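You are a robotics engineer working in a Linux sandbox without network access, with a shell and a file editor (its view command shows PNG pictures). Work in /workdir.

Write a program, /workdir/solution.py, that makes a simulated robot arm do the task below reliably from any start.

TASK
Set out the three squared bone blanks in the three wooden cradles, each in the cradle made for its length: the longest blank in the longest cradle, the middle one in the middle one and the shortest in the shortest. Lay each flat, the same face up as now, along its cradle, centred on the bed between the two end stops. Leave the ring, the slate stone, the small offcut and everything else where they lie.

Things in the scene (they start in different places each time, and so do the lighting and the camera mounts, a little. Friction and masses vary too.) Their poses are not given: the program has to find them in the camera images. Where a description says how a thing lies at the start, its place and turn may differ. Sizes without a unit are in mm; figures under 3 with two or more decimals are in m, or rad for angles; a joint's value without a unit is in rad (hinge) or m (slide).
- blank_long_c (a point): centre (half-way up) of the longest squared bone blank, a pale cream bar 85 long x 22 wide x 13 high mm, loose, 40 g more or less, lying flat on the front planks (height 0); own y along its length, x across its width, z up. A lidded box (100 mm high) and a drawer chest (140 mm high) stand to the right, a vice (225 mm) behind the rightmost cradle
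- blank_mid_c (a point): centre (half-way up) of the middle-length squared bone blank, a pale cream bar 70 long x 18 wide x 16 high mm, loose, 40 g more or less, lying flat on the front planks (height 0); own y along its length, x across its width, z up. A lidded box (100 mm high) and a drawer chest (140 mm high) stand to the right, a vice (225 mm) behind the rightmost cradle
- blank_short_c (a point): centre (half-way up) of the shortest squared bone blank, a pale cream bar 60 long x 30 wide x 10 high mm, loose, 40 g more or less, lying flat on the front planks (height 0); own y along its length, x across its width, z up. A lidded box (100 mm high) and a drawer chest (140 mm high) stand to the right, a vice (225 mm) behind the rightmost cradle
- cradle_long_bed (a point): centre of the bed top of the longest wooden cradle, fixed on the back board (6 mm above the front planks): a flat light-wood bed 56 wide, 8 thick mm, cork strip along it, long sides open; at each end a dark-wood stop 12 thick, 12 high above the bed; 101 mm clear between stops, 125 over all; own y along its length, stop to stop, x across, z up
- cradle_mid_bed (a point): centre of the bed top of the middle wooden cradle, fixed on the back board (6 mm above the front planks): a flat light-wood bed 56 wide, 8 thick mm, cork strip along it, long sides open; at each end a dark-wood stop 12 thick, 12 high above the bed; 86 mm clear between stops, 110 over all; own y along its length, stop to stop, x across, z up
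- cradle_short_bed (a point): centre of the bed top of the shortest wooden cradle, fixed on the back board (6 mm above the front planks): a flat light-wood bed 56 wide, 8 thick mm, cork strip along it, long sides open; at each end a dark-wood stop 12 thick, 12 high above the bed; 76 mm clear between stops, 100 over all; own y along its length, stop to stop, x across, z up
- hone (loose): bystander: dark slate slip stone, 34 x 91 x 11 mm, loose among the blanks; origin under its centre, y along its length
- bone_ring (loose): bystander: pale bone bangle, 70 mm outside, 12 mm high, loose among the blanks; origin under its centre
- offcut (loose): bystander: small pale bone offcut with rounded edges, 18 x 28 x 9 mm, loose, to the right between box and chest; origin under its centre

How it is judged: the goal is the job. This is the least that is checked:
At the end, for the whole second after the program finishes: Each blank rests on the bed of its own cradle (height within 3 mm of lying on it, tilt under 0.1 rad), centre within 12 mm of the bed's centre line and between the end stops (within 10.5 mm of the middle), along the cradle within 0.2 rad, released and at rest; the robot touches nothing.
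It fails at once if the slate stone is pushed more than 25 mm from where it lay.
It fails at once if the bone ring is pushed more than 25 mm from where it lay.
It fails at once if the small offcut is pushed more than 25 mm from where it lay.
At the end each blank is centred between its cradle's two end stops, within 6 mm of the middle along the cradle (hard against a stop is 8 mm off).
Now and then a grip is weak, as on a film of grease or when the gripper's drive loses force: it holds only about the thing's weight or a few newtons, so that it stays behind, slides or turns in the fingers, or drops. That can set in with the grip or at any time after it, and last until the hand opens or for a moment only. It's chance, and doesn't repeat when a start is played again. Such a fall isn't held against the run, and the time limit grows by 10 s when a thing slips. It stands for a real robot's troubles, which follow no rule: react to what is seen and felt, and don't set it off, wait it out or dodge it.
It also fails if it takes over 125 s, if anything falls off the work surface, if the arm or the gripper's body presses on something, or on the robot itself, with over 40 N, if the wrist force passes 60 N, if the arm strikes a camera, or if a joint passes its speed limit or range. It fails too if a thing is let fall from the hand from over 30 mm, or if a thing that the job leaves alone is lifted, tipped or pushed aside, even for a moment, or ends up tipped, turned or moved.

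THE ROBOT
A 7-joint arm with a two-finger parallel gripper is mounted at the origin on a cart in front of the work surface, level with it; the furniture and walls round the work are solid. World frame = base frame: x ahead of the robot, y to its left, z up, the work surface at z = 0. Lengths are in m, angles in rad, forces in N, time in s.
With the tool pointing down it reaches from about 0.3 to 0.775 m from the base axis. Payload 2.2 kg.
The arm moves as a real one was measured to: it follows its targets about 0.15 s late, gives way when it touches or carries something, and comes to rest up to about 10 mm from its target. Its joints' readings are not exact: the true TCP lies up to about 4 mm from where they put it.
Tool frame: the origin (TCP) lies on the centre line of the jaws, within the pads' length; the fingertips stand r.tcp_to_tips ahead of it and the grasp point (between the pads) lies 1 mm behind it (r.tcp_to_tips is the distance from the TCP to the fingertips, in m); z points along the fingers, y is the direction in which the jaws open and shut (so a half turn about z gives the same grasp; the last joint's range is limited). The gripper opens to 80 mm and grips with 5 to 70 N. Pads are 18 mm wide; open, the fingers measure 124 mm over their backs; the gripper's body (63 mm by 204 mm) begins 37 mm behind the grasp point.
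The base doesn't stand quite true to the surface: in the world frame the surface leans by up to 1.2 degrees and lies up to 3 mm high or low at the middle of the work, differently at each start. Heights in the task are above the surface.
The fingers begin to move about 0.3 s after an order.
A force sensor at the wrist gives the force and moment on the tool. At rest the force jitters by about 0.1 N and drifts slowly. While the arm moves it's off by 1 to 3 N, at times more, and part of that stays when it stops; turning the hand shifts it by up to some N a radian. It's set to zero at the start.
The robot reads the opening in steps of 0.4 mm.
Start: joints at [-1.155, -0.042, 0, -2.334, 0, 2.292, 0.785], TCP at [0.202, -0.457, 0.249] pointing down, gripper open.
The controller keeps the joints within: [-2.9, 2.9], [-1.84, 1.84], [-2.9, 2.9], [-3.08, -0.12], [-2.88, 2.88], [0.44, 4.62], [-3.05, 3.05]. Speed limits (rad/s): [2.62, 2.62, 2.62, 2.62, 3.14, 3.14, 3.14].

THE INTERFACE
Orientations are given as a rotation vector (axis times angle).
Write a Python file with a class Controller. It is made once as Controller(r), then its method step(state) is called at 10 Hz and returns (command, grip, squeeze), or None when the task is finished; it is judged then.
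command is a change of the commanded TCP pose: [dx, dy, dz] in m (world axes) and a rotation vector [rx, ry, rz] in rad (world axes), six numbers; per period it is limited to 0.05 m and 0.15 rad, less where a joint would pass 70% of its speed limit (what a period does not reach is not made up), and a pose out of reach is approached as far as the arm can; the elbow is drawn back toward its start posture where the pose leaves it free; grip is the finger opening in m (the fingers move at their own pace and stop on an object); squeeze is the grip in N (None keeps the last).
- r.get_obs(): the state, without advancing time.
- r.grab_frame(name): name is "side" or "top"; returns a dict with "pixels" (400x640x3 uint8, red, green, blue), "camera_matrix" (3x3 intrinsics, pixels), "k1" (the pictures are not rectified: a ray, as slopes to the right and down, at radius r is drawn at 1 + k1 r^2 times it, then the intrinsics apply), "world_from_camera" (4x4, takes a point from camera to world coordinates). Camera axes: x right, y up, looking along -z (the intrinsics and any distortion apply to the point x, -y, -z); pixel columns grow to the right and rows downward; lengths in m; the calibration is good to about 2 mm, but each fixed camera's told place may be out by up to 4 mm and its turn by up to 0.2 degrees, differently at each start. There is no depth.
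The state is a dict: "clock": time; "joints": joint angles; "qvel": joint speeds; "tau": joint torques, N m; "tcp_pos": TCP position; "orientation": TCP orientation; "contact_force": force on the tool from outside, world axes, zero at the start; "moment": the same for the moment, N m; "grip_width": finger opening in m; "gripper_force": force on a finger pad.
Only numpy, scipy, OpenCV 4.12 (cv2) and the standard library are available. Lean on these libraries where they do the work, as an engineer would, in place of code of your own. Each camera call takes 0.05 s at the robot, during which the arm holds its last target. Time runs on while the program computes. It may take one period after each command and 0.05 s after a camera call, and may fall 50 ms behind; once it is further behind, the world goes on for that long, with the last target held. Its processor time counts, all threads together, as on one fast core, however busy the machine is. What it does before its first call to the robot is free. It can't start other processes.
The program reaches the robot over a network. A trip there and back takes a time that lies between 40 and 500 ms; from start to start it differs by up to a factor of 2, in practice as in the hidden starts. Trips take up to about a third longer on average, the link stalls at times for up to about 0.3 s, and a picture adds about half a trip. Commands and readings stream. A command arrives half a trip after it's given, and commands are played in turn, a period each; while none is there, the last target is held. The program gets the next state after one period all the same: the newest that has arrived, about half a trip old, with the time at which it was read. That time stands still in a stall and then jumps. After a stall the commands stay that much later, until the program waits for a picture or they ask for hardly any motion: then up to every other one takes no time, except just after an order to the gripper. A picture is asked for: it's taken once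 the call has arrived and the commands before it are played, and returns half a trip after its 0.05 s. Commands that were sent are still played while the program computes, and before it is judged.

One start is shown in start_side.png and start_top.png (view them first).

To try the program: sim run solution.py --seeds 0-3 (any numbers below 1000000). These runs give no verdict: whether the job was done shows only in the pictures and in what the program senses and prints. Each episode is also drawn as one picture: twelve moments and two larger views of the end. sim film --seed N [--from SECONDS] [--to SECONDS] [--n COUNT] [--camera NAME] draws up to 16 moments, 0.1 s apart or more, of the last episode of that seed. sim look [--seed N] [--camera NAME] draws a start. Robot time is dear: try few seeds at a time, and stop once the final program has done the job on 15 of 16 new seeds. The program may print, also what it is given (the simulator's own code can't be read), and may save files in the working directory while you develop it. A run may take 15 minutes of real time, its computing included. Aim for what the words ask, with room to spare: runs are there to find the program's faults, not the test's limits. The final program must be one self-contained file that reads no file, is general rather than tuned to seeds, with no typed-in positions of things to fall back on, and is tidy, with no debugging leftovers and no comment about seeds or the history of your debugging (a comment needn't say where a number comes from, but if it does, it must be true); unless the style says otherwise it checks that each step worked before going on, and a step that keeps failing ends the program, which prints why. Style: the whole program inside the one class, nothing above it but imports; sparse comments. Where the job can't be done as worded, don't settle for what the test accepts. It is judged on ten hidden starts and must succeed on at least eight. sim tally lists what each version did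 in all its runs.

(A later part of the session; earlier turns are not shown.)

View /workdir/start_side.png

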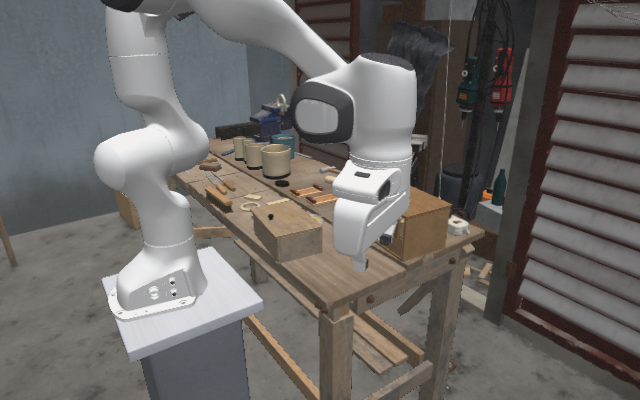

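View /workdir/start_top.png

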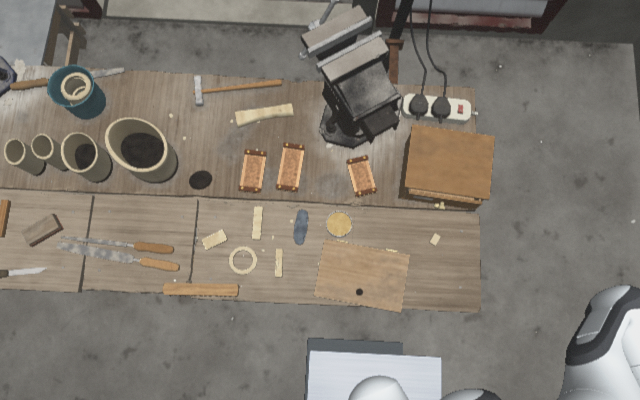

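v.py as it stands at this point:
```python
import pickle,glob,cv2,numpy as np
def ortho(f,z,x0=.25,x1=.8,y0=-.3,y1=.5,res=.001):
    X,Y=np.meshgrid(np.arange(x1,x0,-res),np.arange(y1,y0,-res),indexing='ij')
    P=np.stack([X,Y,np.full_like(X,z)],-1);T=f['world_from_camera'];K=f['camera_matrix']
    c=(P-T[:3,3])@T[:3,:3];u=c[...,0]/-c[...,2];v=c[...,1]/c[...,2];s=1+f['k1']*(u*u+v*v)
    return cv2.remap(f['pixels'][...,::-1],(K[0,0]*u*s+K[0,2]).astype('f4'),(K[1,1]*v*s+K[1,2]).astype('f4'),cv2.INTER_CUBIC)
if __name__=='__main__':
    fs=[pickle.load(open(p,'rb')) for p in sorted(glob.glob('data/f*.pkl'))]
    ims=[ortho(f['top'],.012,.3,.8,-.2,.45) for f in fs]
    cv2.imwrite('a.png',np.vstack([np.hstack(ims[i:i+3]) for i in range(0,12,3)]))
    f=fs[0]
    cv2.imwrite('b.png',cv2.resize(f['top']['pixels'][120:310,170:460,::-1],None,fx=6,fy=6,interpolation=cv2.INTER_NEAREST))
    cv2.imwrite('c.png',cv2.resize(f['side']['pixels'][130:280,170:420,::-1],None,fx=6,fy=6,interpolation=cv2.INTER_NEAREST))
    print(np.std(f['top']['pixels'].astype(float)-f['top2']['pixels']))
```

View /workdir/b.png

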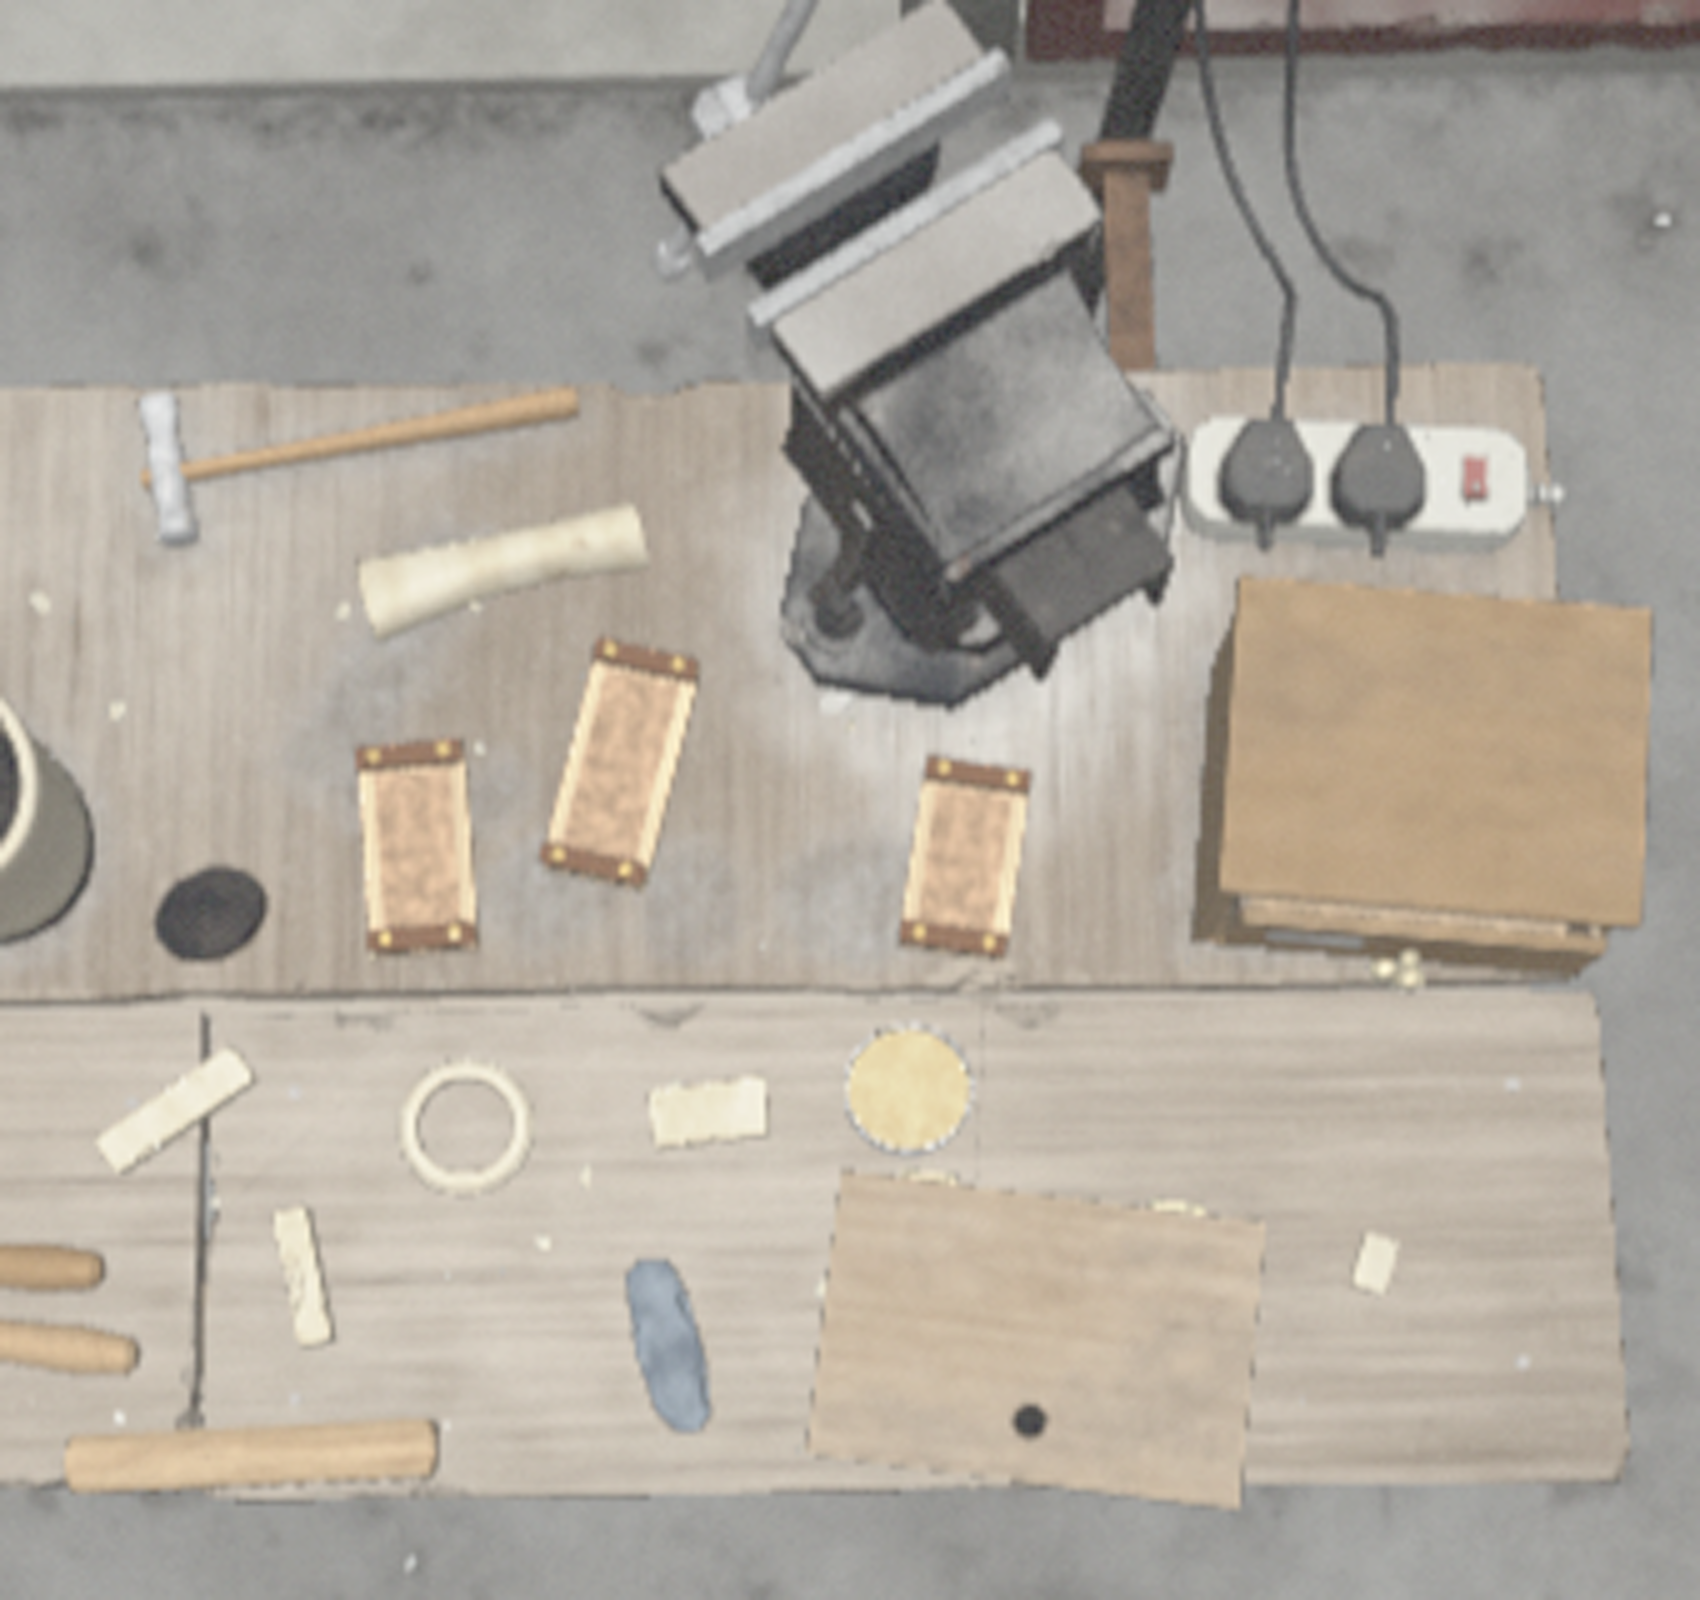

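```bash
cd /workdir; cat > v4.py <<'E'
from v import *
np.set_printoptions(precision=3,suppress=True)
log,fr=pickle.load(open(glob.glob('logs/e*.pkl')[0],'rb'))
def ray(f,p):
    u=cv2.undistortPoints(np.array([[p]],float),f['camera_matrix'],np.array([f['k1'],0,0,0]))[0,0]
    T=f['world_from_camera'];d=T[:3,:3]@[u[0],-u[1],-1];return T[:3,3],d/np.linalg.norm(d)
def tri(t,s):
    o1,d1=ray(fr['start']['top'],(160+(t[0]+.5)/5-.5,(t[1]+.5)/5-.5));o2,d2=ray(fr['a']['side'],(190+(s[0]+.5)/6-.5,110+(s[1]+.5)/6-.5))
    a=np.linalg.lstsq(np.c_[d1,-d2],o2-o1,rcond=None)[0];return o1+a[0]*d1,np.linalg.norm(o1+a[0]*d1-o2-a[1]*d2).round(3)
for n,t,s in [('box FL',(842,1168),(648,517)),('box NL',(808,1452),(397,550)),('box NR',(1240,1507),(540,722)),('box FR',(1265,1222),(822,675)),('knob',(1029,1420),(516,595)),('brush R',(432,1445),(268,503)),('brush L',(70,1462),(140,413)),
 ('anvil L',(950,578),(1135,325)),('anvil R',(1175,437),(1355,358)),('slide L',(1045,645),(1143,402)),('slide R',(1170,560),(1292,425)),('jaw',(825,398),(1150,185)),('chest NL',(1220,890),(1060,485)),('chest FL',(1240,578),(1312,437)),('tin',(908,1022),(815,620)),('offcut',(1376,1263),(880,887))]: print(n,*tri(t,s))
E
python3 v4.py
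```

```text
box FL [0.411 0.133 0.076] 0.0
box NL [0.275 0.151 0.076] 0.002
box NR [ 0.247 -0.052  0.075] 0.001
box FR [ 0.382 -0.07   0.075] 0.002
knob [0.288 0.047 0.089] 0.0
brush R [0.283 0.335 0.038] 0.002
brush L [0.277 0.512 0.038] 0.001
anvil L [0.68  0.078 0.158] 0.005
anvil R [ 0.747 -0.03   0.164] 0.002
slide L [0.655 0.032 0.133] 0.0
slide R [ 0.698 -0.03   0.132] 0.004
jaw [0.743 0.136 0.219] 0.001
chest NL [ 0.532 -0.047  0.133] 0.0
chest FL [ 0.685 -0.062  0.139] 0.001
tin [0.496 0.098 0.014] 0.0
offcut [ 0.37  -0.137  0.003] 0.001
```

```bash
cd /workdir; cat > v5.py <<'E'
from v import *
np.set_printoptions(precision=3,suppress=True)
fs=[pickle.load(open(p,'rb')) for p in sorted(glob.glob('data/f*.pkl'))]
for d in fs:
    f=d['top']; out=[]
    for z in (.016,.14):
        o=cv2.GaussianBlur(ortho(f,z,.25,.8,-.3,.5),(0,0),1).astype(float)+1
        ref=np.median(o[300:500,0:350].reshape(-1,3),0); n=o/ref
        w=np.log(n[...,2]/n[...,0])
        m=((w>.25)&((n[...,1]>.6)|(z<.1))).astype('u1'); m=cv2.morphologyEx(m,cv2.MORPH_OPEN,np.ones((9,9)))
        for c in cv2.findContours(m,cv2.RETR_EXTERNAL,cv2.CHAIN_APPROX_NONE)[0]:
            p=np.c_[.8-c[:,0,1]*.001,.5-c[:,0,0]*.001]; (cx,cy),(a,b),t=cv2.minAreaRect((p*1e3).astype('f4'))
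            if a<b:a,b,t=b,a,t+90
            t=(t+90)%180-90
            if z<.1 and 50<b<66 and 95<a<140: out.append((cy,cx,a,t))
            if z>.1 and b>120 and cx>500: ch=p
    out.sort(); cy,cx,a,t=out[0]; t=np.radians(t); q=(ch-[cx/1e3,cy/1e3])@np.array([[np.cos(t),-np.sin(t)],[np.sin(t),np.cos(t)]])
    print(np.round(out,0).tolist(),'room',-q[abs(q[:,0])<.0315,1].max().round(3), ch[ch[:,1].argmax()],ref)
E
python3 v5.py
```

```text
[[100.0, 588.0, 125.0, 16.0], [210.0, 600.0, 110.0, 10.0], [351.0, 613.0, 100.0, 0.0]] room 0.141 [ 0.556 -0.039] [141. 161. 172.]
[[33.0, 590.0, 109.0, 3.0], [232.0, 630.0, 100.0, -9.0], [383.0, 610.0, 125.0, 6.0]] room 0.076 [ 0.546 -0.042] [152. 171. 186.]
[[34.0, 583.0, 110.0, 14.0], [234.0, 625.0, 102.0, -10.0], [341.0, 592.0, 127.0, -13.0]] room 0.075 [ 0.537 -0.042] [138. 157. 171.]
[[125.0, 601.0, 111.0, 7.0], [230.0, 639.0, 127.0, 5.0], [326.0, 590.0, 102.0, 13.0]] room 0.173 [ 0.549 -0.045] [148. 167. 179.]
[[104.0, 594.0, 126.0, -14.0], [251.0, 649.0, 113.0, 12.0], [343.0, 598.0, 101.0, 3.0]] room 0.149 [ 0.552 -0.044] [143. 164. 179.]
[[102.0, 594.0, 100.0, -12.0], [245.0, 640.0, 127.0, 7.0], [357.0, 596.0, 111.0, -10.0]] room 0.149 [ 0.545 -0.045] [130. 147. 158.]
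[[67.0, 584.0, 101.0, -9.0], [246.0, 639.0, 128.0, -14.0], [352.0, 594.0, 112.0, 5.0]] room 0.116 [ 0.547 -0.047] [150. 167. 180.]
[[107.0, 581.0, 109.0, 2.0], [226.0, 608.0, 126.0, -10.0], [325.0, 628.0, 101.0, 5.0]] room 0.147 [ 0.547 -0.04 ] [129. 147. 159.]
[[102.0, 590.0, 109.0, 16.0], [205.0, 599.0, 123.0, -2.0], [341.0, 600.0, 99.0, -7.0]] room 0.148 [ 0.551 -0.043] [126. 143. 156.]
[[83.0, 588.0, 101.0, 13.0], [215.0, 590.0, 127.0, 4.0], [343.0, 589.0, 112.0, -14.0]] room 0.129 [ 0.549 -0.045] [137. 153. 165.]
[[109.0, 589.0, 125.0, 1.0], [206.0, 613.0, 102.0, -17.0], [323.0, 600.0, 112.0, -10.0]] room 0.155 [ 0.55  -0.045] [129. 148. 162.]
[[155.0, 613.0, 125.0, -14.0], [268.0, 596.0, 111.0, 10.0], [365.0, 608.0, 102.0, 16.0]] room 0.2 [ 0.552 -0.041] [131. 148. 161.]
```

```bash
cd /workdir; cat > solution.py <<'E'
from itertools import product

import cv2
import numpy as np
from scipy.ndimage import map_coordinates
from scipy.optimize import linear_sum_assignment, minimize
from scipy.spatial import cKDTree
from scipy.spatial.transform import Rotation


class Controller:
    """Lays three bone blanks in their cradles.

    A thing's pose is (x, y, angle) as the top camera sees it. A hand pose is
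    (x, y, z, yaw, roll): the tool's x axis runs along the blank, and roll turns about it.
    """

    NAMES = ("long", "middle", "short")
    SIZES = np.array([[85, 22, 13], [70, 18, 16], [60, 30, 10]]) / 1000
    END_GAP, STOP, BED_WIDTH = 0.008, 0.012, 0.056
    BOARD_Z, BED_Z, LID_Z, BOX_Z, CHEST_Z = 0.006, 0.014, 0.08, 0.1, 0.14

    BODY_CENTRE, BODY_HALF = np.array([0, 0, -0.088]), np.array([0.0315, 0.103, 0.05])
    FINGER_HALF = np.array([0.011, 0.008])
    TIP_THICKNESS = 0.009
    MARGIN, MAX_ROLL = 0.008, 0.49
    SQUEEZE, TOUCH_FORCE, BACKLASH = 40.0, 2.5, 0.004

    CARRY_Z, TRAVEL_Z = 0.055, 0.17
    LOOK_OUT = (0.33, -0.06, 0.2)
    VIEW_CORNER, VIEW_SHAPE, CELL = np.array([0.22, -0.26]), (290, 450), 0.002
    MAX_TRIES, TIME_LIMIT = 4, 125.0

    def __init__(self, r):
        self.r = r
        self.tips = r.tcp_to_tips
        self.state = r.get_obs()
        self.fresh = True
        rotation = Rotation.from_rotvec(self.state["orientation"])
        self.pose = np.r_[self.state["tcp_pos"], rotation.as_euler("xyz")[2], 0.0]
        self.sent, self.sent_rotation = [self.pose[:3].copy()], rotation
        self.bias = np.zeros(3)
        self.lag = 6
        self.grip = 0.08
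        self.held_width = None
        self.shift, self.shift_rows = np.zeros(2), []
        self.plane, self.plane_rows = np.zeros(3), []
        self.deadline = self.TIME_LIMIT
        self.job = self.run()

    def step(self, state):
        self.fresh = state["clock"] > self.state["clock"]
        self.state = state
        try:
            next(self.job)
        except StopIteration:
            return None
        except RuntimeError as error:
            print("Stopped:", error)
            return None
        position, rotation = self.pose[:3] + self.bias, self.rotation(self.pose)
        command = np.r_[position - self.sent[-1], (rotation * self.sent_rotation.inv()).as_rotvec()]
        self.sent.append(position)
        self.sent_rotation = rotation
        return command, self.grip, self.SQUEEZE

    # The job

    def run(self):
        self.look()
        self.find_cradles()
        self.find_furniture()
        self.find_blanks()
        tries = [0, 0, 0]
        while True:
            todo = [k for k in range(3) if not self.is_seated(k)]
            if not todo:
                print("All three blanks are in their cradles.")
                return
            k = min(todo, key=self.difficulty)
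            if tries[k] == self.MAX_TRIES:
                raise RuntimeError(f"the {self.NAMES[k]} blank is not seated after {tries[k]} tries")
            tries[k] += 1
            before, release = self.blanks[k], None
            try:
                grasp = yield from self.pick(k, tries[k] > 1)
                release = yield from self.place(k, grasp)
            except InterruptedError as error:
                print(f"{self.NAMES[k]} blank: {error}")
            yield from self.withdraw()
            self.look()
            self.find_blanks()
            if release is not None and abs(release[4]) < 0.01:
                self.learn_shift(before, self.blanks[k], grasp, release)

    def is_seated(self, k):
        along, across = np.abs(self.local(self.blanks[k][:2], self.cradles[k]))
        turn = abs(np.sin(self.blanks[k][2] - self.cradles[k][2]))
        if along < 0.004 and across < 0.006 and turn < 0.1:
            return True
        return False

    def difficulty(self, k):
        """Cramped cradles come last, once the camera's offset has been learnt."""
        roll = self.plan_release(k, 0.0, 0.01)[4]
        return abs(roll) > 0, abs(np.sin(self.blanks[k][2] - self.cradles[k][2]))

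    def pick(self, k, retry):
        width = self.SIZES[k, 1]
        pose, opening = self.plan_grasp(k)
        base = self.base_height(self.blanks[k][:2])
        expected = self.surface(pose) + base + self.tips
        self.grip = opening
        yield from self.travel([self.at(pose, self.TRAVEL_Z - 0.02)], [self.at(pose, expected + 0.032)])
        yield from self.settle(0.003)
        touched = yield from self.lower(expected, 0.012)
        floor = self.state["tcp_pos"][2]
        if not touched or floor - expected > (0.018 if retry else 0.0095):
            raise InterruptedError("the fingers did not find the surface beside it")
        if not retry:
            self.learn_plane(floor - self.tips - base)
        yield from self.back_off(np.array([0, 0, 1.0]), 0.0025, 0.0015)
        self.grip = 0.0
        yield from self.wait_for_fingers()
        if abs(self.state["grip_width"] - width) > 0.003:
            found = self.state["grip_width"]
            yield from self.let_go(opening)
            raise InterruptedError(f"the jaws closed on {found * 1000:.0f} mm")
        self.held_width = self.state["grip_width"]
        tcp = self.state["tcp_pos"]
        return {"pose": np.r_[tcp, pose[3:]], "under": tcp[2] - floor + self.tips,
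                "along": (self.blanks[k][:2] + self.shift - tcp[:2]) @ self.heading(pose[3])[:2]}

    def place(self, k, grasp):
        width = self.SIZES[k, 1]
        goal = self.plan_release(k, grasp["along"], grasp["under"])
        along, rolled = self.heading(goal[3]), abs(goal[4]) > 0
        lift = self.at(self.pose, max(self.surface(self.pose) + self.CARRY_Z, self.pose[2] + 0.03))
        hover = self.at(goal, self.surface(goal) + self.CARRY_Z + goal[2] - self.BED_Z - 0.01)
        route = self.plan_route(lift, hover)
        yield from self.travel([lift], route, speed=0.25)
        yield from self.settle(0.003)

        expected = self.surface(goal) + goal[2]
        for attempt in range(3):
            moment = self.state["moment"]
            if not (yield from self.lower(expected, 0.012)):
                break
            if self.state["tcp_pos"][2] - expected < 0.007:
                if not rolled:
                    self.learn_plane(self.state["tcp_pos"][2] - goal[2])
                yield from self.centre_between_stops(along)
                if not rolled:
                    yield from self.lower(self.pose[2], 0.008)
                release = np.r_[self.state["tcp_pos"], goal[3:]]
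                yield from self.let_go(width + (0.02 if rolled else 0.014))
                return release
            # One end is on a stop: the moment tells which.
            end = np.sign((self.state["moment"] - moment) @ np.cross(along, [0, 0, 1]))
            yield from self.back_off(np.array([0, 0, 1.0]), 0.006, 0.003)
            self.pose[:3] -= end * 0.006 * along
            yield from self.settle(0.002)
        yield from self.put_back(grasp["pose"], lift, route)
        raise InterruptedError("it would not go down between the stops")

    def centre_between_stops(self, along):
        yield from self.back_off(np.array([0, 0, 1.0]), 0.003, 0.002)
        start = self.pose.copy()
        if (yield from self.push(along, 2 * self.END_GAP + 0.008, lambda: 0.012)):
            yield from self.back_off(-along, self.END_GAP, 0.001)
        else:
            self.pose = start
            yield from self.settle(0.001)

    def put_back(self, origin, lift, route):
        yield from self.travel([route[-1]], [route[0], lift], speed=0.25)
        yield from self.settle(0.003)
        yield from self.lower(origin[2], 0.012)
        yield from self.let_go(self.held_width + 0.02)

    def let_go(self, opening):
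        self.held_width, self.grip = None, opening
        yield from self.wait_for_fingers()

    def withdraw(self):
        clear = self.pose.copy()
        clear[:3] -= self.rotation(self.pose).apply([0, 0, 0.04])
        above = self.at(clear, self.TRAVEL_Z - 0.03)
        yield from self.travel([clear], [above, np.r_[self.LOOK_OUT, np.pi * 0.85, 0]])
        yield from self.wait(3)

    # Motion

    @staticmethod
    def rotation(pose):
        return Rotation.from_euler("xz", [np.pi + pose[4], pose[3]])

    @staticmethod
    def heading(yaw):
        return np.array([np.cos(yaw), np.sin(yaw), 0.0])

    @staticmethod
    def at(pose, z):
        return np.r_[pose[:2], z, pose[3:]]

    def tick(self):
        yield
        if self.held_width is not None and self.state["grip_width"] < self.held_width - 0.005:
            self.held_width = None
            self.deadline += 10
            raise InterruptedError("it slipped from the fingers")

    def wait(self, periods):
        while periods > 0:
            yield from self.tick()
            periods -= self.fresh

    def wait_for_fingers(self):
        yield from self.wait(self.lag + 1)
        for _ in range(15):
            before = self.state["grip_width"]
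            yield from self.wait(1)
            now = self.state["grip_width"]
            there = abs(now - self.grip) < 0.002 or self.state["gripper_force"] > 2
            if there and abs(now - before) < 0.0006:
                return

    def travel(self, *legs, speed=0.4):
        """Follows each leg's waypoints with rounded corners; legs barely overlap."""
        points = [self.pose]
        for leg in legs:
            for goal in leg:
                start, change = points[-1], goal - points[-1]
                seconds = max(np.linalg.norm(change[:3]) / speed, abs(change[2]) / (0.5 * speed),
                              np.linalg.norm(change[3:]) / 1.3, 0.1)
                points.extend(np.linspace(start, goal, int(np.ceil(seconds * 10)) + 1)[1:])
            points.extend([points[-1]] * 2)
        points = np.array([points[0]] * 3 + points + [points[-1]] * 2)
        lags = []
        for i in range(len(points) - 4):
            self.pose = points[i:i + 5].mean(axis=0)
            yield from self.tick()
            recent = np.array(self.sent[:-15:-1])
            if self.fresh and len(recent) > 10 and np.linalg.norm(np.diff(recent[:9], axis=0), axis=1).min() > 0.008:
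                lags.append(np.linalg.norm(recent - self.state["tcp_pos"], axis=1).argmin() + 2)
        if len(lags) > 3:
            self.lag = int(np.median(lags))

    def trim(self, free=np.zeros(3)):
        """Makes up for joint friction, except along the direction `free`."""
        if self.fresh:
            change = self.sent[-self.lag] - self.state["tcp_pos"] - self.bias
            change -= free * (change @ free)
            self.bias = np.clip(self.bias + 0.4 * change, -0.02, 0.02)

    def settle(self, tolerance, periods=16):
        yield from self.wait(self.lag)
        for _ in range(periods):
            self.trim()
            if np.linalg.norm(self.pose[:3] - self.state["tcp_pos"]) < tolerance:
                return
            yield from self.tick()
        if np.linalg.norm(self.pose[:3] - self.state["tcp_pos"]) > 0.008:
            raise InterruptedError("the arm did not reach its target")

    def push(self, direction, distance, speed):
        """Moves until something resists; returns whether it did."""
        rest = self.state["contact_force"]
        gone, idle = 0.0, 0
        while idle < self.lag:
            if (rest - self.state["contact_force"]) @ direction > self.TOUCH_FORCE:
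                yield from self.wait(1)
                if (rest - self.state["contact_force"]) @ direction > self.TOUCH_FORCE:
                    return True
            if gone >= distance:
                idle += self.fresh
            elif self.fresh:
                advance = 0.1 * speed()
                self.pose[:3] += advance * direction
                gone += advance
            self.trim(direction)
            yield from self.tick()
        return False

    def lower(self, expected, beyond):
        return (yield from self.push(np.array([0, 0, -1.0]), self.pose[2] - expected + beyond,
                                     lambda: 0.03 if self.pose[2] > expected + 0.01 else 0.014))

    def back_off(self, direction, distance, tolerance):
        """Leaves a contact by a measured distance."""
        self.pose[:3] += direction * ((self.state["tcp_pos"] - self.pose[:3]) @ direction + distance)
        self.bias += direction * self.BACKLASH
        yield from self.settle(tolerance, 12)
        self.bias -= 0

    # Planning

    @staticmethod
    def local(points, frame):
        c, s = np.cos(frame[2]), np.sin(frame[2])
        return (points - frame[:2]) @ np.array([[c, -s], [s, c]])

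    @staticmethod
    def box_distance(points, half):
        outside = np.abs(points) - half
        return np.linalg.norm(np.maximum(outside, 0), axis=-1) + np.minimum(outside.max(axis=-1), 0)

    def body_clearance(self, pose):
        points = self.rotation(pose).apply(self.furniture - pose[:3] + np.r_[self.shift, 0], inverse=True)
        return self.box_distance(points - self.BODY_CENTRE, self.BODY_HALF).min()

    def base_height(self, point):
        for size, cradle in zip(self.SIZES, self.cradles):
            if self.box_distance(self.local(point, cradle), [size[0] / 2 + self.END_GAP, self.BED_WIDTH / 2]) < 0:
                return self.BED_Z
        return self.BOARD_Z if point[0] > self.board_edge else 0.0

    def plan_grasp(self, k):
        """Off-centre grasps keep the hand off the box and the fingers off the neighbours."""
        length, width, _ = self.SIZES[k]
        x, y, angle = self.blanks[k]
        highest_yaw = np.arctan2(y, x) + 3.5
        yaw = highest_yaw - (highest_yaw - angle) % np.pi
        frame = np.array([x, y, yaw])
        base = self.base_height(frame[:2])
        near = self.local(self.clutter, frame)
        keep = (self.box_distance(near, [length / 2, width / 2]) > 0.005) & (np.abs(near).max(axis=1) < 0.09)
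        near = near[keep]
        if base == self.BED_Z:
            beds = [self.base_height(p) == self.BED_Z or not warm
                    for p, warm in zip(self.clutter[keep], np.ones(len(near), bool))]
            near = near[~np.array(beds, bool)]
        near = np.vstack([near, [1, 1]])
        u, n = self.heading(yaw), self.heading(yaw + np.pi / 2)
        best = None
        for along, across in product(np.arange(-3, 4) * length / 12, np.arange(-6, 7) * 0.004):
            pose = np.r_[np.r_[frame[:2] + self.shift, base + 0.01] + along * u + across * n, yaw, 0]
            body = self.body_clearance(pose)
            for gap in (0.014, 0.011, 0.008, 0.005):
                opening = width + 2 * (gap + abs(across))
                if opening > 0.08:
                    continue
                fingers = np.abs(near - [along, across]) - [0, opening / 2]
                fingers[:, 1] = np.maximum(fingers[:, 1] - self.FINGER_HALF[1], -self.FINGER_HALF[1])
                outside = self.box_distance(fingers, self.FINGER_HALF).min()
                cost = (0.25 * abs(along) + 0.3 * abs(across) + 2 * max(self.MARGIN + 0.004 - body, 0)
                        + 100 * (max(0.012 - outside, 0) ** 2 + max(0.014 - gap, 0) ** 2))
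                if best is None or cost < best[0]:
                    best = cost, pose, opening, min(body, outside + 0.003)
        if best[3] < 0:
            raise RuntimeError(f"there is no room for the hand at the {self.NAMES[k]} blank")
        return best[1:3]

    def plan_release(self, k, along, under):
        """The most upright hand pose that clears the chest; z is the height above the surface at contact."""
        half_width = self.SIZES[k, 1] / 2
        yaw = self.cradles[k][2] % np.pi + (np.pi if self.cradles[k][2] % np.pi < np.pi / 2 else 0)
        left = self.heading(yaw - np.pi / 2)
        centre = np.r_[self.cradles[k][:2] + self.shift, 0] - along * self.heading(yaw)
        options = [(roll, 0) for roll in np.linspace(0, self.MAX_ROLL, 15)]
        options += [(self.MAX_ROLL, aside) for aside in np.linspace(0.001, 0.008, 8)]
        for roll, aside in options:
            c, s = np.cos(roll), np.sin(roll)
            z = max(under * c + half_width * s, self.tips * c + (half_width + self.TIP_THICKNESS) * s)
            # A tilted blank slides down the pad onto its lower edge, then falls flat about it.
            lean = half_width * (1 - 1 / c) + (z + 0.003) * s / c
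            pose = np.r_[centre + (aside + lean) * left + [0, 0, self.BED_Z + z], yaw, roll]
            if self.body_clearance(pose) >= self.MARGIN:
                break
        return pose

    def plan_route(self, start, goal):
        """Two straight stretches clear of the furniture, and over as few things as possible."""
        clutter, furniture = cKDTree(self.clutter), cKDTree(self.furniture[:, :2])
        best = None
        for dx, dy, turned in product((-0.04, 0, 0.04, 0.08), (-0.08, -0.04, 0, 0.04, 0.08), (0.3, 1.0)):
            via = np.r_[(start[:3] + goal[:3]) / 2 + [dx, dy, 0], start[3] + turned * (goal[3] - start[3]), 0]
            if via[0] > goal[0]:
                continue
            path = np.vstack([np.linspace(start, via, 7)[1:], np.linspace(via, goal, 7)[1:]])
            room = np.minimum([self.body_clearance(p) for p in path], furniture.query(path[:, :2])[0] - 0.05)
            length = np.linalg.norm(via[:2] - start[:2]) + np.linalg.norm(goal[:2] - via[:2])
            over = np.mean(clutter.query(path[:, :2])[0] < 0.025)
            cost = length * (1 + 2 * over) + 30 * np.maximum(0.02 - room, 0).sum()
            if best is None or cost < best[0]:
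                best = cost, via
        return [best[1], goal]

    # Calibration

    def surface(self, point):
        return self.plane @ [1, point[0] - 0.48, point[1] - 0.22]

    def learn_plane(self, z):
        x, y = self.state["tcp_pos"][:2]
        self.plane_rows.append([1, x - 0.48, y - 0.22, z])
        rows = np.vstack([self.plane_rows, np.c_[np.diag([0.25, 0.08, 0.08]), np.zeros(3)]])
        self.plane = np.linalg.lstsq(rows[:, :3], rows[:, 3], rcond=None)[0]

    def learn_shift(self, before, after, grasp, release):
        """Fits the offset from camera to arm coordinates to where a blank was seen to land."""
        picked = grasp["pose"]
        carried = np.outer(self.heading(release[3])[:2], self.heading(picked[3])[:2])
        miss = after[:2] - release[:2] - carried @ (before[:2] - picked[:2])
        if np.abs(miss).max() < 0.014:
            self.shift_rows.extend(np.c_[carried - np.eye(2), miss])
            rows = np.vstack([self.shift_rows, np.c_[0.35 * np.eye(2), np.zeros(2)]])
            self.shift = np.linalg.lstsq(rows[:, :2], rows[:, 2], rcond=None)[0]

    # Vision

    def look(self):
        self.frame = self.r.grab_frame("top")
        self.image = cv2.GaussianBlur(self.frame["pixels"].astype(np.float32), (0, 0), 0.6) + 1
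        self.image /= np.median(self.plan_view(0.0)[35:140, 200:].reshape(-1, 3), axis=0)

    def project(self, points):
        pose, matrix = self.frame["world_from_camera"], self.frame["camera_matrix"]
        seen = (points - pose[:3, 3]) @ pose[:3, :3]
        slopes = seen[..., :2] / seen[..., 2:] * [-1, 1]
        slopes *= 1 + self.frame["k1"] * (slopes ** 2).sum(axis=-1, keepdims=True)
        return slopes * matrix.diagonal()[:2] + matrix[:2, 2]

    def plan_view(self, z):
        """The picture on the level plane at height z; rows run along x and columns along y."""
        cells = self.VIEW_CORNER + self.CELL * np.moveaxis(np.indices(self.VIEW_SHAPE), 0, -1)
        pixels = self.project(np.dstack([cells, np.full(self.VIEW_SHAPE, z)]))
        return cv2.remap(self.image, pixels.astype(np.float32), None, cv2.INTER_LINEAR,
                         borderMode=cv2.BORDER_REPLICATE)

    @staticmethod
    def warmth(view):
        return np.log(view[..., 0] / view[..., 2])

    @staticmethod
    def opened(mask, size):
        disc = cv2.getStructuringElement(cv2.MORPH_ELLIPSE, (size, size))
        return cv2.morphologyEx(mask.astype(np.uint8), cv2.MORPH_OPEN, disc)

    def patches(self, mask, size):
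        """Each patch's pose, length, width, fill and outline."""
        found = []
        for contour in cv2.findContours(self.opened(mask, size), cv2.RETR_EXTERNAL, cv2.CHAIN_APPROX_NONE)[0]:
            cells = np.ascontiguousarray(contour[:, 0, ::-1])
            centre, (a, b), angle = cv2.minAreaRect(cells)
            found.append({"pose": np.r_[self.VIEW_CORNER + self.CELL * np.array(centre),
                                        np.radians(angle + (90 if a < b else 0))],
                          "length": (max(a, b) + 0.5) * self.CELL, "width": (min(a, b) + 0.5) * self.CELL,
                          "fill": cv2.contourArea(contour) / max(a * b, 1),
                          "outline": self.VIEW_CORNER + self.CELL * cells})
        return found

    def fit_rectangle(self, channel, guess, length, width, z, near_z=None):
        """Fits a bright rectangle's edges; `near_z` is the height of the end facing the robot."""
        t = np.linspace(-0.4, 0.4, 12)[:, None]
        normals = np.repeat([[-1, 0], [1, 0], [0, 1], [0, -1]], len(t), axis=0)
        edges = (normals / 2 + np.tile(t, (4, 1)) * normals[:, ::-1]) * [length, width]
        probes = np.stack([edges - 0.002 * normals, edges + 0.002 * normals])
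        heights = np.broadcast_to(np.where(normals[:, :1] < 0, near_z or z, z), (2, len(edges), 1))
        guess = np.r_[guess[:2], (guess[2] + np.pi / 2) % np.pi - np.pi / 2]
        scale = np.array([0.001, 0.001, 0.02])

        def cost(change):
            x, y, angle = guess + change * scale
            pixels = self.project(np.dstack([self.local(probes, np.array([0, 0, -angle])) + [x, y], heights]))
            inside, outside = map_coordinates(channel, [pixels[..., 1], pixels[..., 0]], order=1)
            return np.mean(outside - inside)

        fit = minimize(cost, np.zeros(3), method="Nelder-Mead",
                       options={"initial_simplex": np.vstack([np.zeros(3), 1.5 * np.eye(3)]), "xatol": 0.1})
        return guess + fit.x * scale

    def find_cradles(self):
        found = [p for p in self.patches(self.warmth(self.plan_view(self.BED_Z)) > 0.25, 5)
                 if 0.048 < p["width"] < 0.068 and 0.09 < p["length"] < 0.14 and p["fill"] > 0.8]
        if len(found) != 3:
            raise RuntimeError(f"{len(found)} cradles are in view, not three")
        found.sort(key=lambda p: -p["length"])
        self.cradles = [self.fit_rectangle(self.image[..., 0], p["pose"], size[0] + 2 * self.END_GAP,
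                                           self.BED_WIDTH, self.BED_Z, self.BED_Z + self.STOP)
                        for p, size in zip(found, self.SIZES)]
        self.board_edge = min(p["outline"][:, 0].min() for p in found) - 0.015

    def find_furniture(self):
        lids = [p for p in self.patches(self.warmth(self.plan_view(self.LID_Z)) > 0.1, 13)
                if p["pose"][0] < self.board_edge - 0.05 and p["width"] > 0.09]
        view = self.plan_view(self.CHEST_Z)
        tops = [p for p in self.patches((self.warmth(view) > 0.35) & (view[..., 1] > 0.55), 9) if p["width"] > 0.09]
        if not lids or not tops:
            raise RuntimeError("the box or the chest is not in view")
        self.furniture = np.array([(*point, z) for found, height in ((lids, self.BOX_Z), (tops, self.CHEST_Z))
                                   for patch in found for point in patch["outline"][::3]
                                   for z in np.linspace(0.04, height, 5)])

    def find_blanks(self):
        view = self.plan_view(0.014)
        warmth = self.warmth(view)
        pale = (view[..., 1] > 1.19) & (view[..., 2] > 1.1) & (warmth > -0.12) & (warmth < 0.2)
        found = [p for p in self.patches(pale, 5) if p["fill"] > 0.6]
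        misfit = np.array([[abs(p["length"] - size[0]) + min(abs(p["width"] - size[1:])) for p in found]
                           for size in self.SIZES])
        kinds, matches = linear_sum_assignment(misfit)
        if len(kinds) < 3 or misfit[kinds, matches].max() > 0.02:
            raise RuntimeError("not all three blanks are in view")
        self.blanks = []
        for size, i in zip(self.SIZES, matches):
            guess = found[i]["pose"]
            self.blanks.append(self.fit_rectangle(self.image[..., 2], guess, *size[:2],
                                                  self.base_height(guess[:2]) + size[2]))
        things = self.opened(pale | (np.abs(warmth) > 0.25), 3)
        self.clutter = self.VIEW_CORNER + self.CELL * np.argwhere(things)
E
cat > off.py <<'E'
import pickle,glob,cv2,numpy as np,time,sys
from solution import Controller
np.set_printoptions(precision=3,suppress=True,linewidth=200)
class Rb:
    tcp_to_tips=.008
    def __init__(s,f): s.f=f
    def get_obs(s): return dict(clock=0,tcp_pos=np.array([.2,-.45,.25]),orientation=np.array([-2.631,1.714,0]))
    def grab_frame(s,n): return s.f
def draw(c):
    v=cv2.resize(np.clip(c.plan_view(.014)*150,0,255).astype('u1'),None,fx=2,fy=2,interpolation=cv2.INTER_CUBIC)[...,::-1].copy()
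    px=lambda p:np.round((((np.array(p)[...,:2]-c.VIEW_CORNER)/c.CELL+.5)*2-.5)[...,::-1]*16).astype('i4')
    def rect(p,l,w,col): cv2.polylines(v,[px(c.local(np.array([[1,1],[1,-1],[-1,-1],[-1,1]])*[l/2,w/2],np.array([0,0,-p[2]]))+p[:2])],True,col,1,cv2.LINE_AA,4)
    for p in c.furniture[::5]: cv2.circle(v,tuple(px(p)//16),1,(0,0,255),-1)
    for p in c.clutter[::3]: v[tuple(px(p)[::-1]//16)]=(255,0,255)
    for k in range(3):
        rect(c.blanks[k],*c.SIZES[k,:2],(255,0,0)); rect(c.cradles[k],c.SIZES[k,0]+.016,.056,(0,160,0))
        t=time.time();g,o=c.plan_grasp(k); t1=time.time(); r=c.plan_release(k,0,.0105); rt=c.plan_route(c.at(g,.055),c.at(r,.06))
        rect(g[[0,1,3]],.063,.204,(0,255,255)); rect(g[[0,1,3]],.02,o+.03,(0,0,0))
        cv2.polylines(v,[px(np.array([g]+rt))],False,(255,255,255),1,cv2.LINE_AA,4)
        print('  ',k,'off',c.local(g[:2],c.blanks[k]),'gap %.3f'%((o-c.SIZES[k,1])/2),'body %.3f'%c.body_clearance(g),'rel',r,'%.3f'%c.body_clearance(r),'t %.2f %.2f'%(t1-t,time.time()-t1))
    return v[::-1,::-1][60:,60:760]
if __name__=='__main__':
    ims=[]
    for p in sorted(glob.glob('data/f*.pkl')):
        c=Controller(Rb(pickle.load(open(p,'rb'))['top'])); t=time.time(); c.look();c.find_cradles();c.find_furniture();c.find_blanks(); print(p,time.time()-t, c.frame['world_from_camera'][:3,3])
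        ims.append(draw(c))
    cv2.imwrite('a.png',np.vstack([np.hstack(ims[i:i+3]) for i in range(0,12,3)]))
E
python3 off.py
```

View /workdir/a.png

```text
data/f0_881.pkl 0.25347304344177246 [0.255 0.155 1.332]
   0 off [0. 0.] gap 0.014 body 0.081 rel [0.588 0.1   0.025 3.418 0.   ] 0.035 t 0.11 0.13
   1 off [0. 0.] gap 0.014 body 0.061 rel [0.599 0.21  0.025 3.307 0.   ] 0.145 t 0.10 0.15
   2 off [0. 0.] gap 0.014 body 0.041 rel [0.612 0.35  0.025 3.153 0.   ] 0.208 t 0.08 0.12
Traceback (most recent call last):
  File "/workdir/off.py", line 25, in <module>
    c=Controller(Rb(pickle.load(open(p,'rb'))['top'])); t=time.time(); c.look();c.find_cradles();c.find_furniture();c.find_blanks(); print(p,time.time()-t, c.frame['world_from_camera'][:3,3])
                                                                                ~~~~~~~~~~~~~~^^
  File "/workdir/solution.py", line 477, in find_cradles
    raise RuntimeError(f"{len(found)} cradles are in view, not three")
RuntimeError: 1 cradles are in view, not three
```

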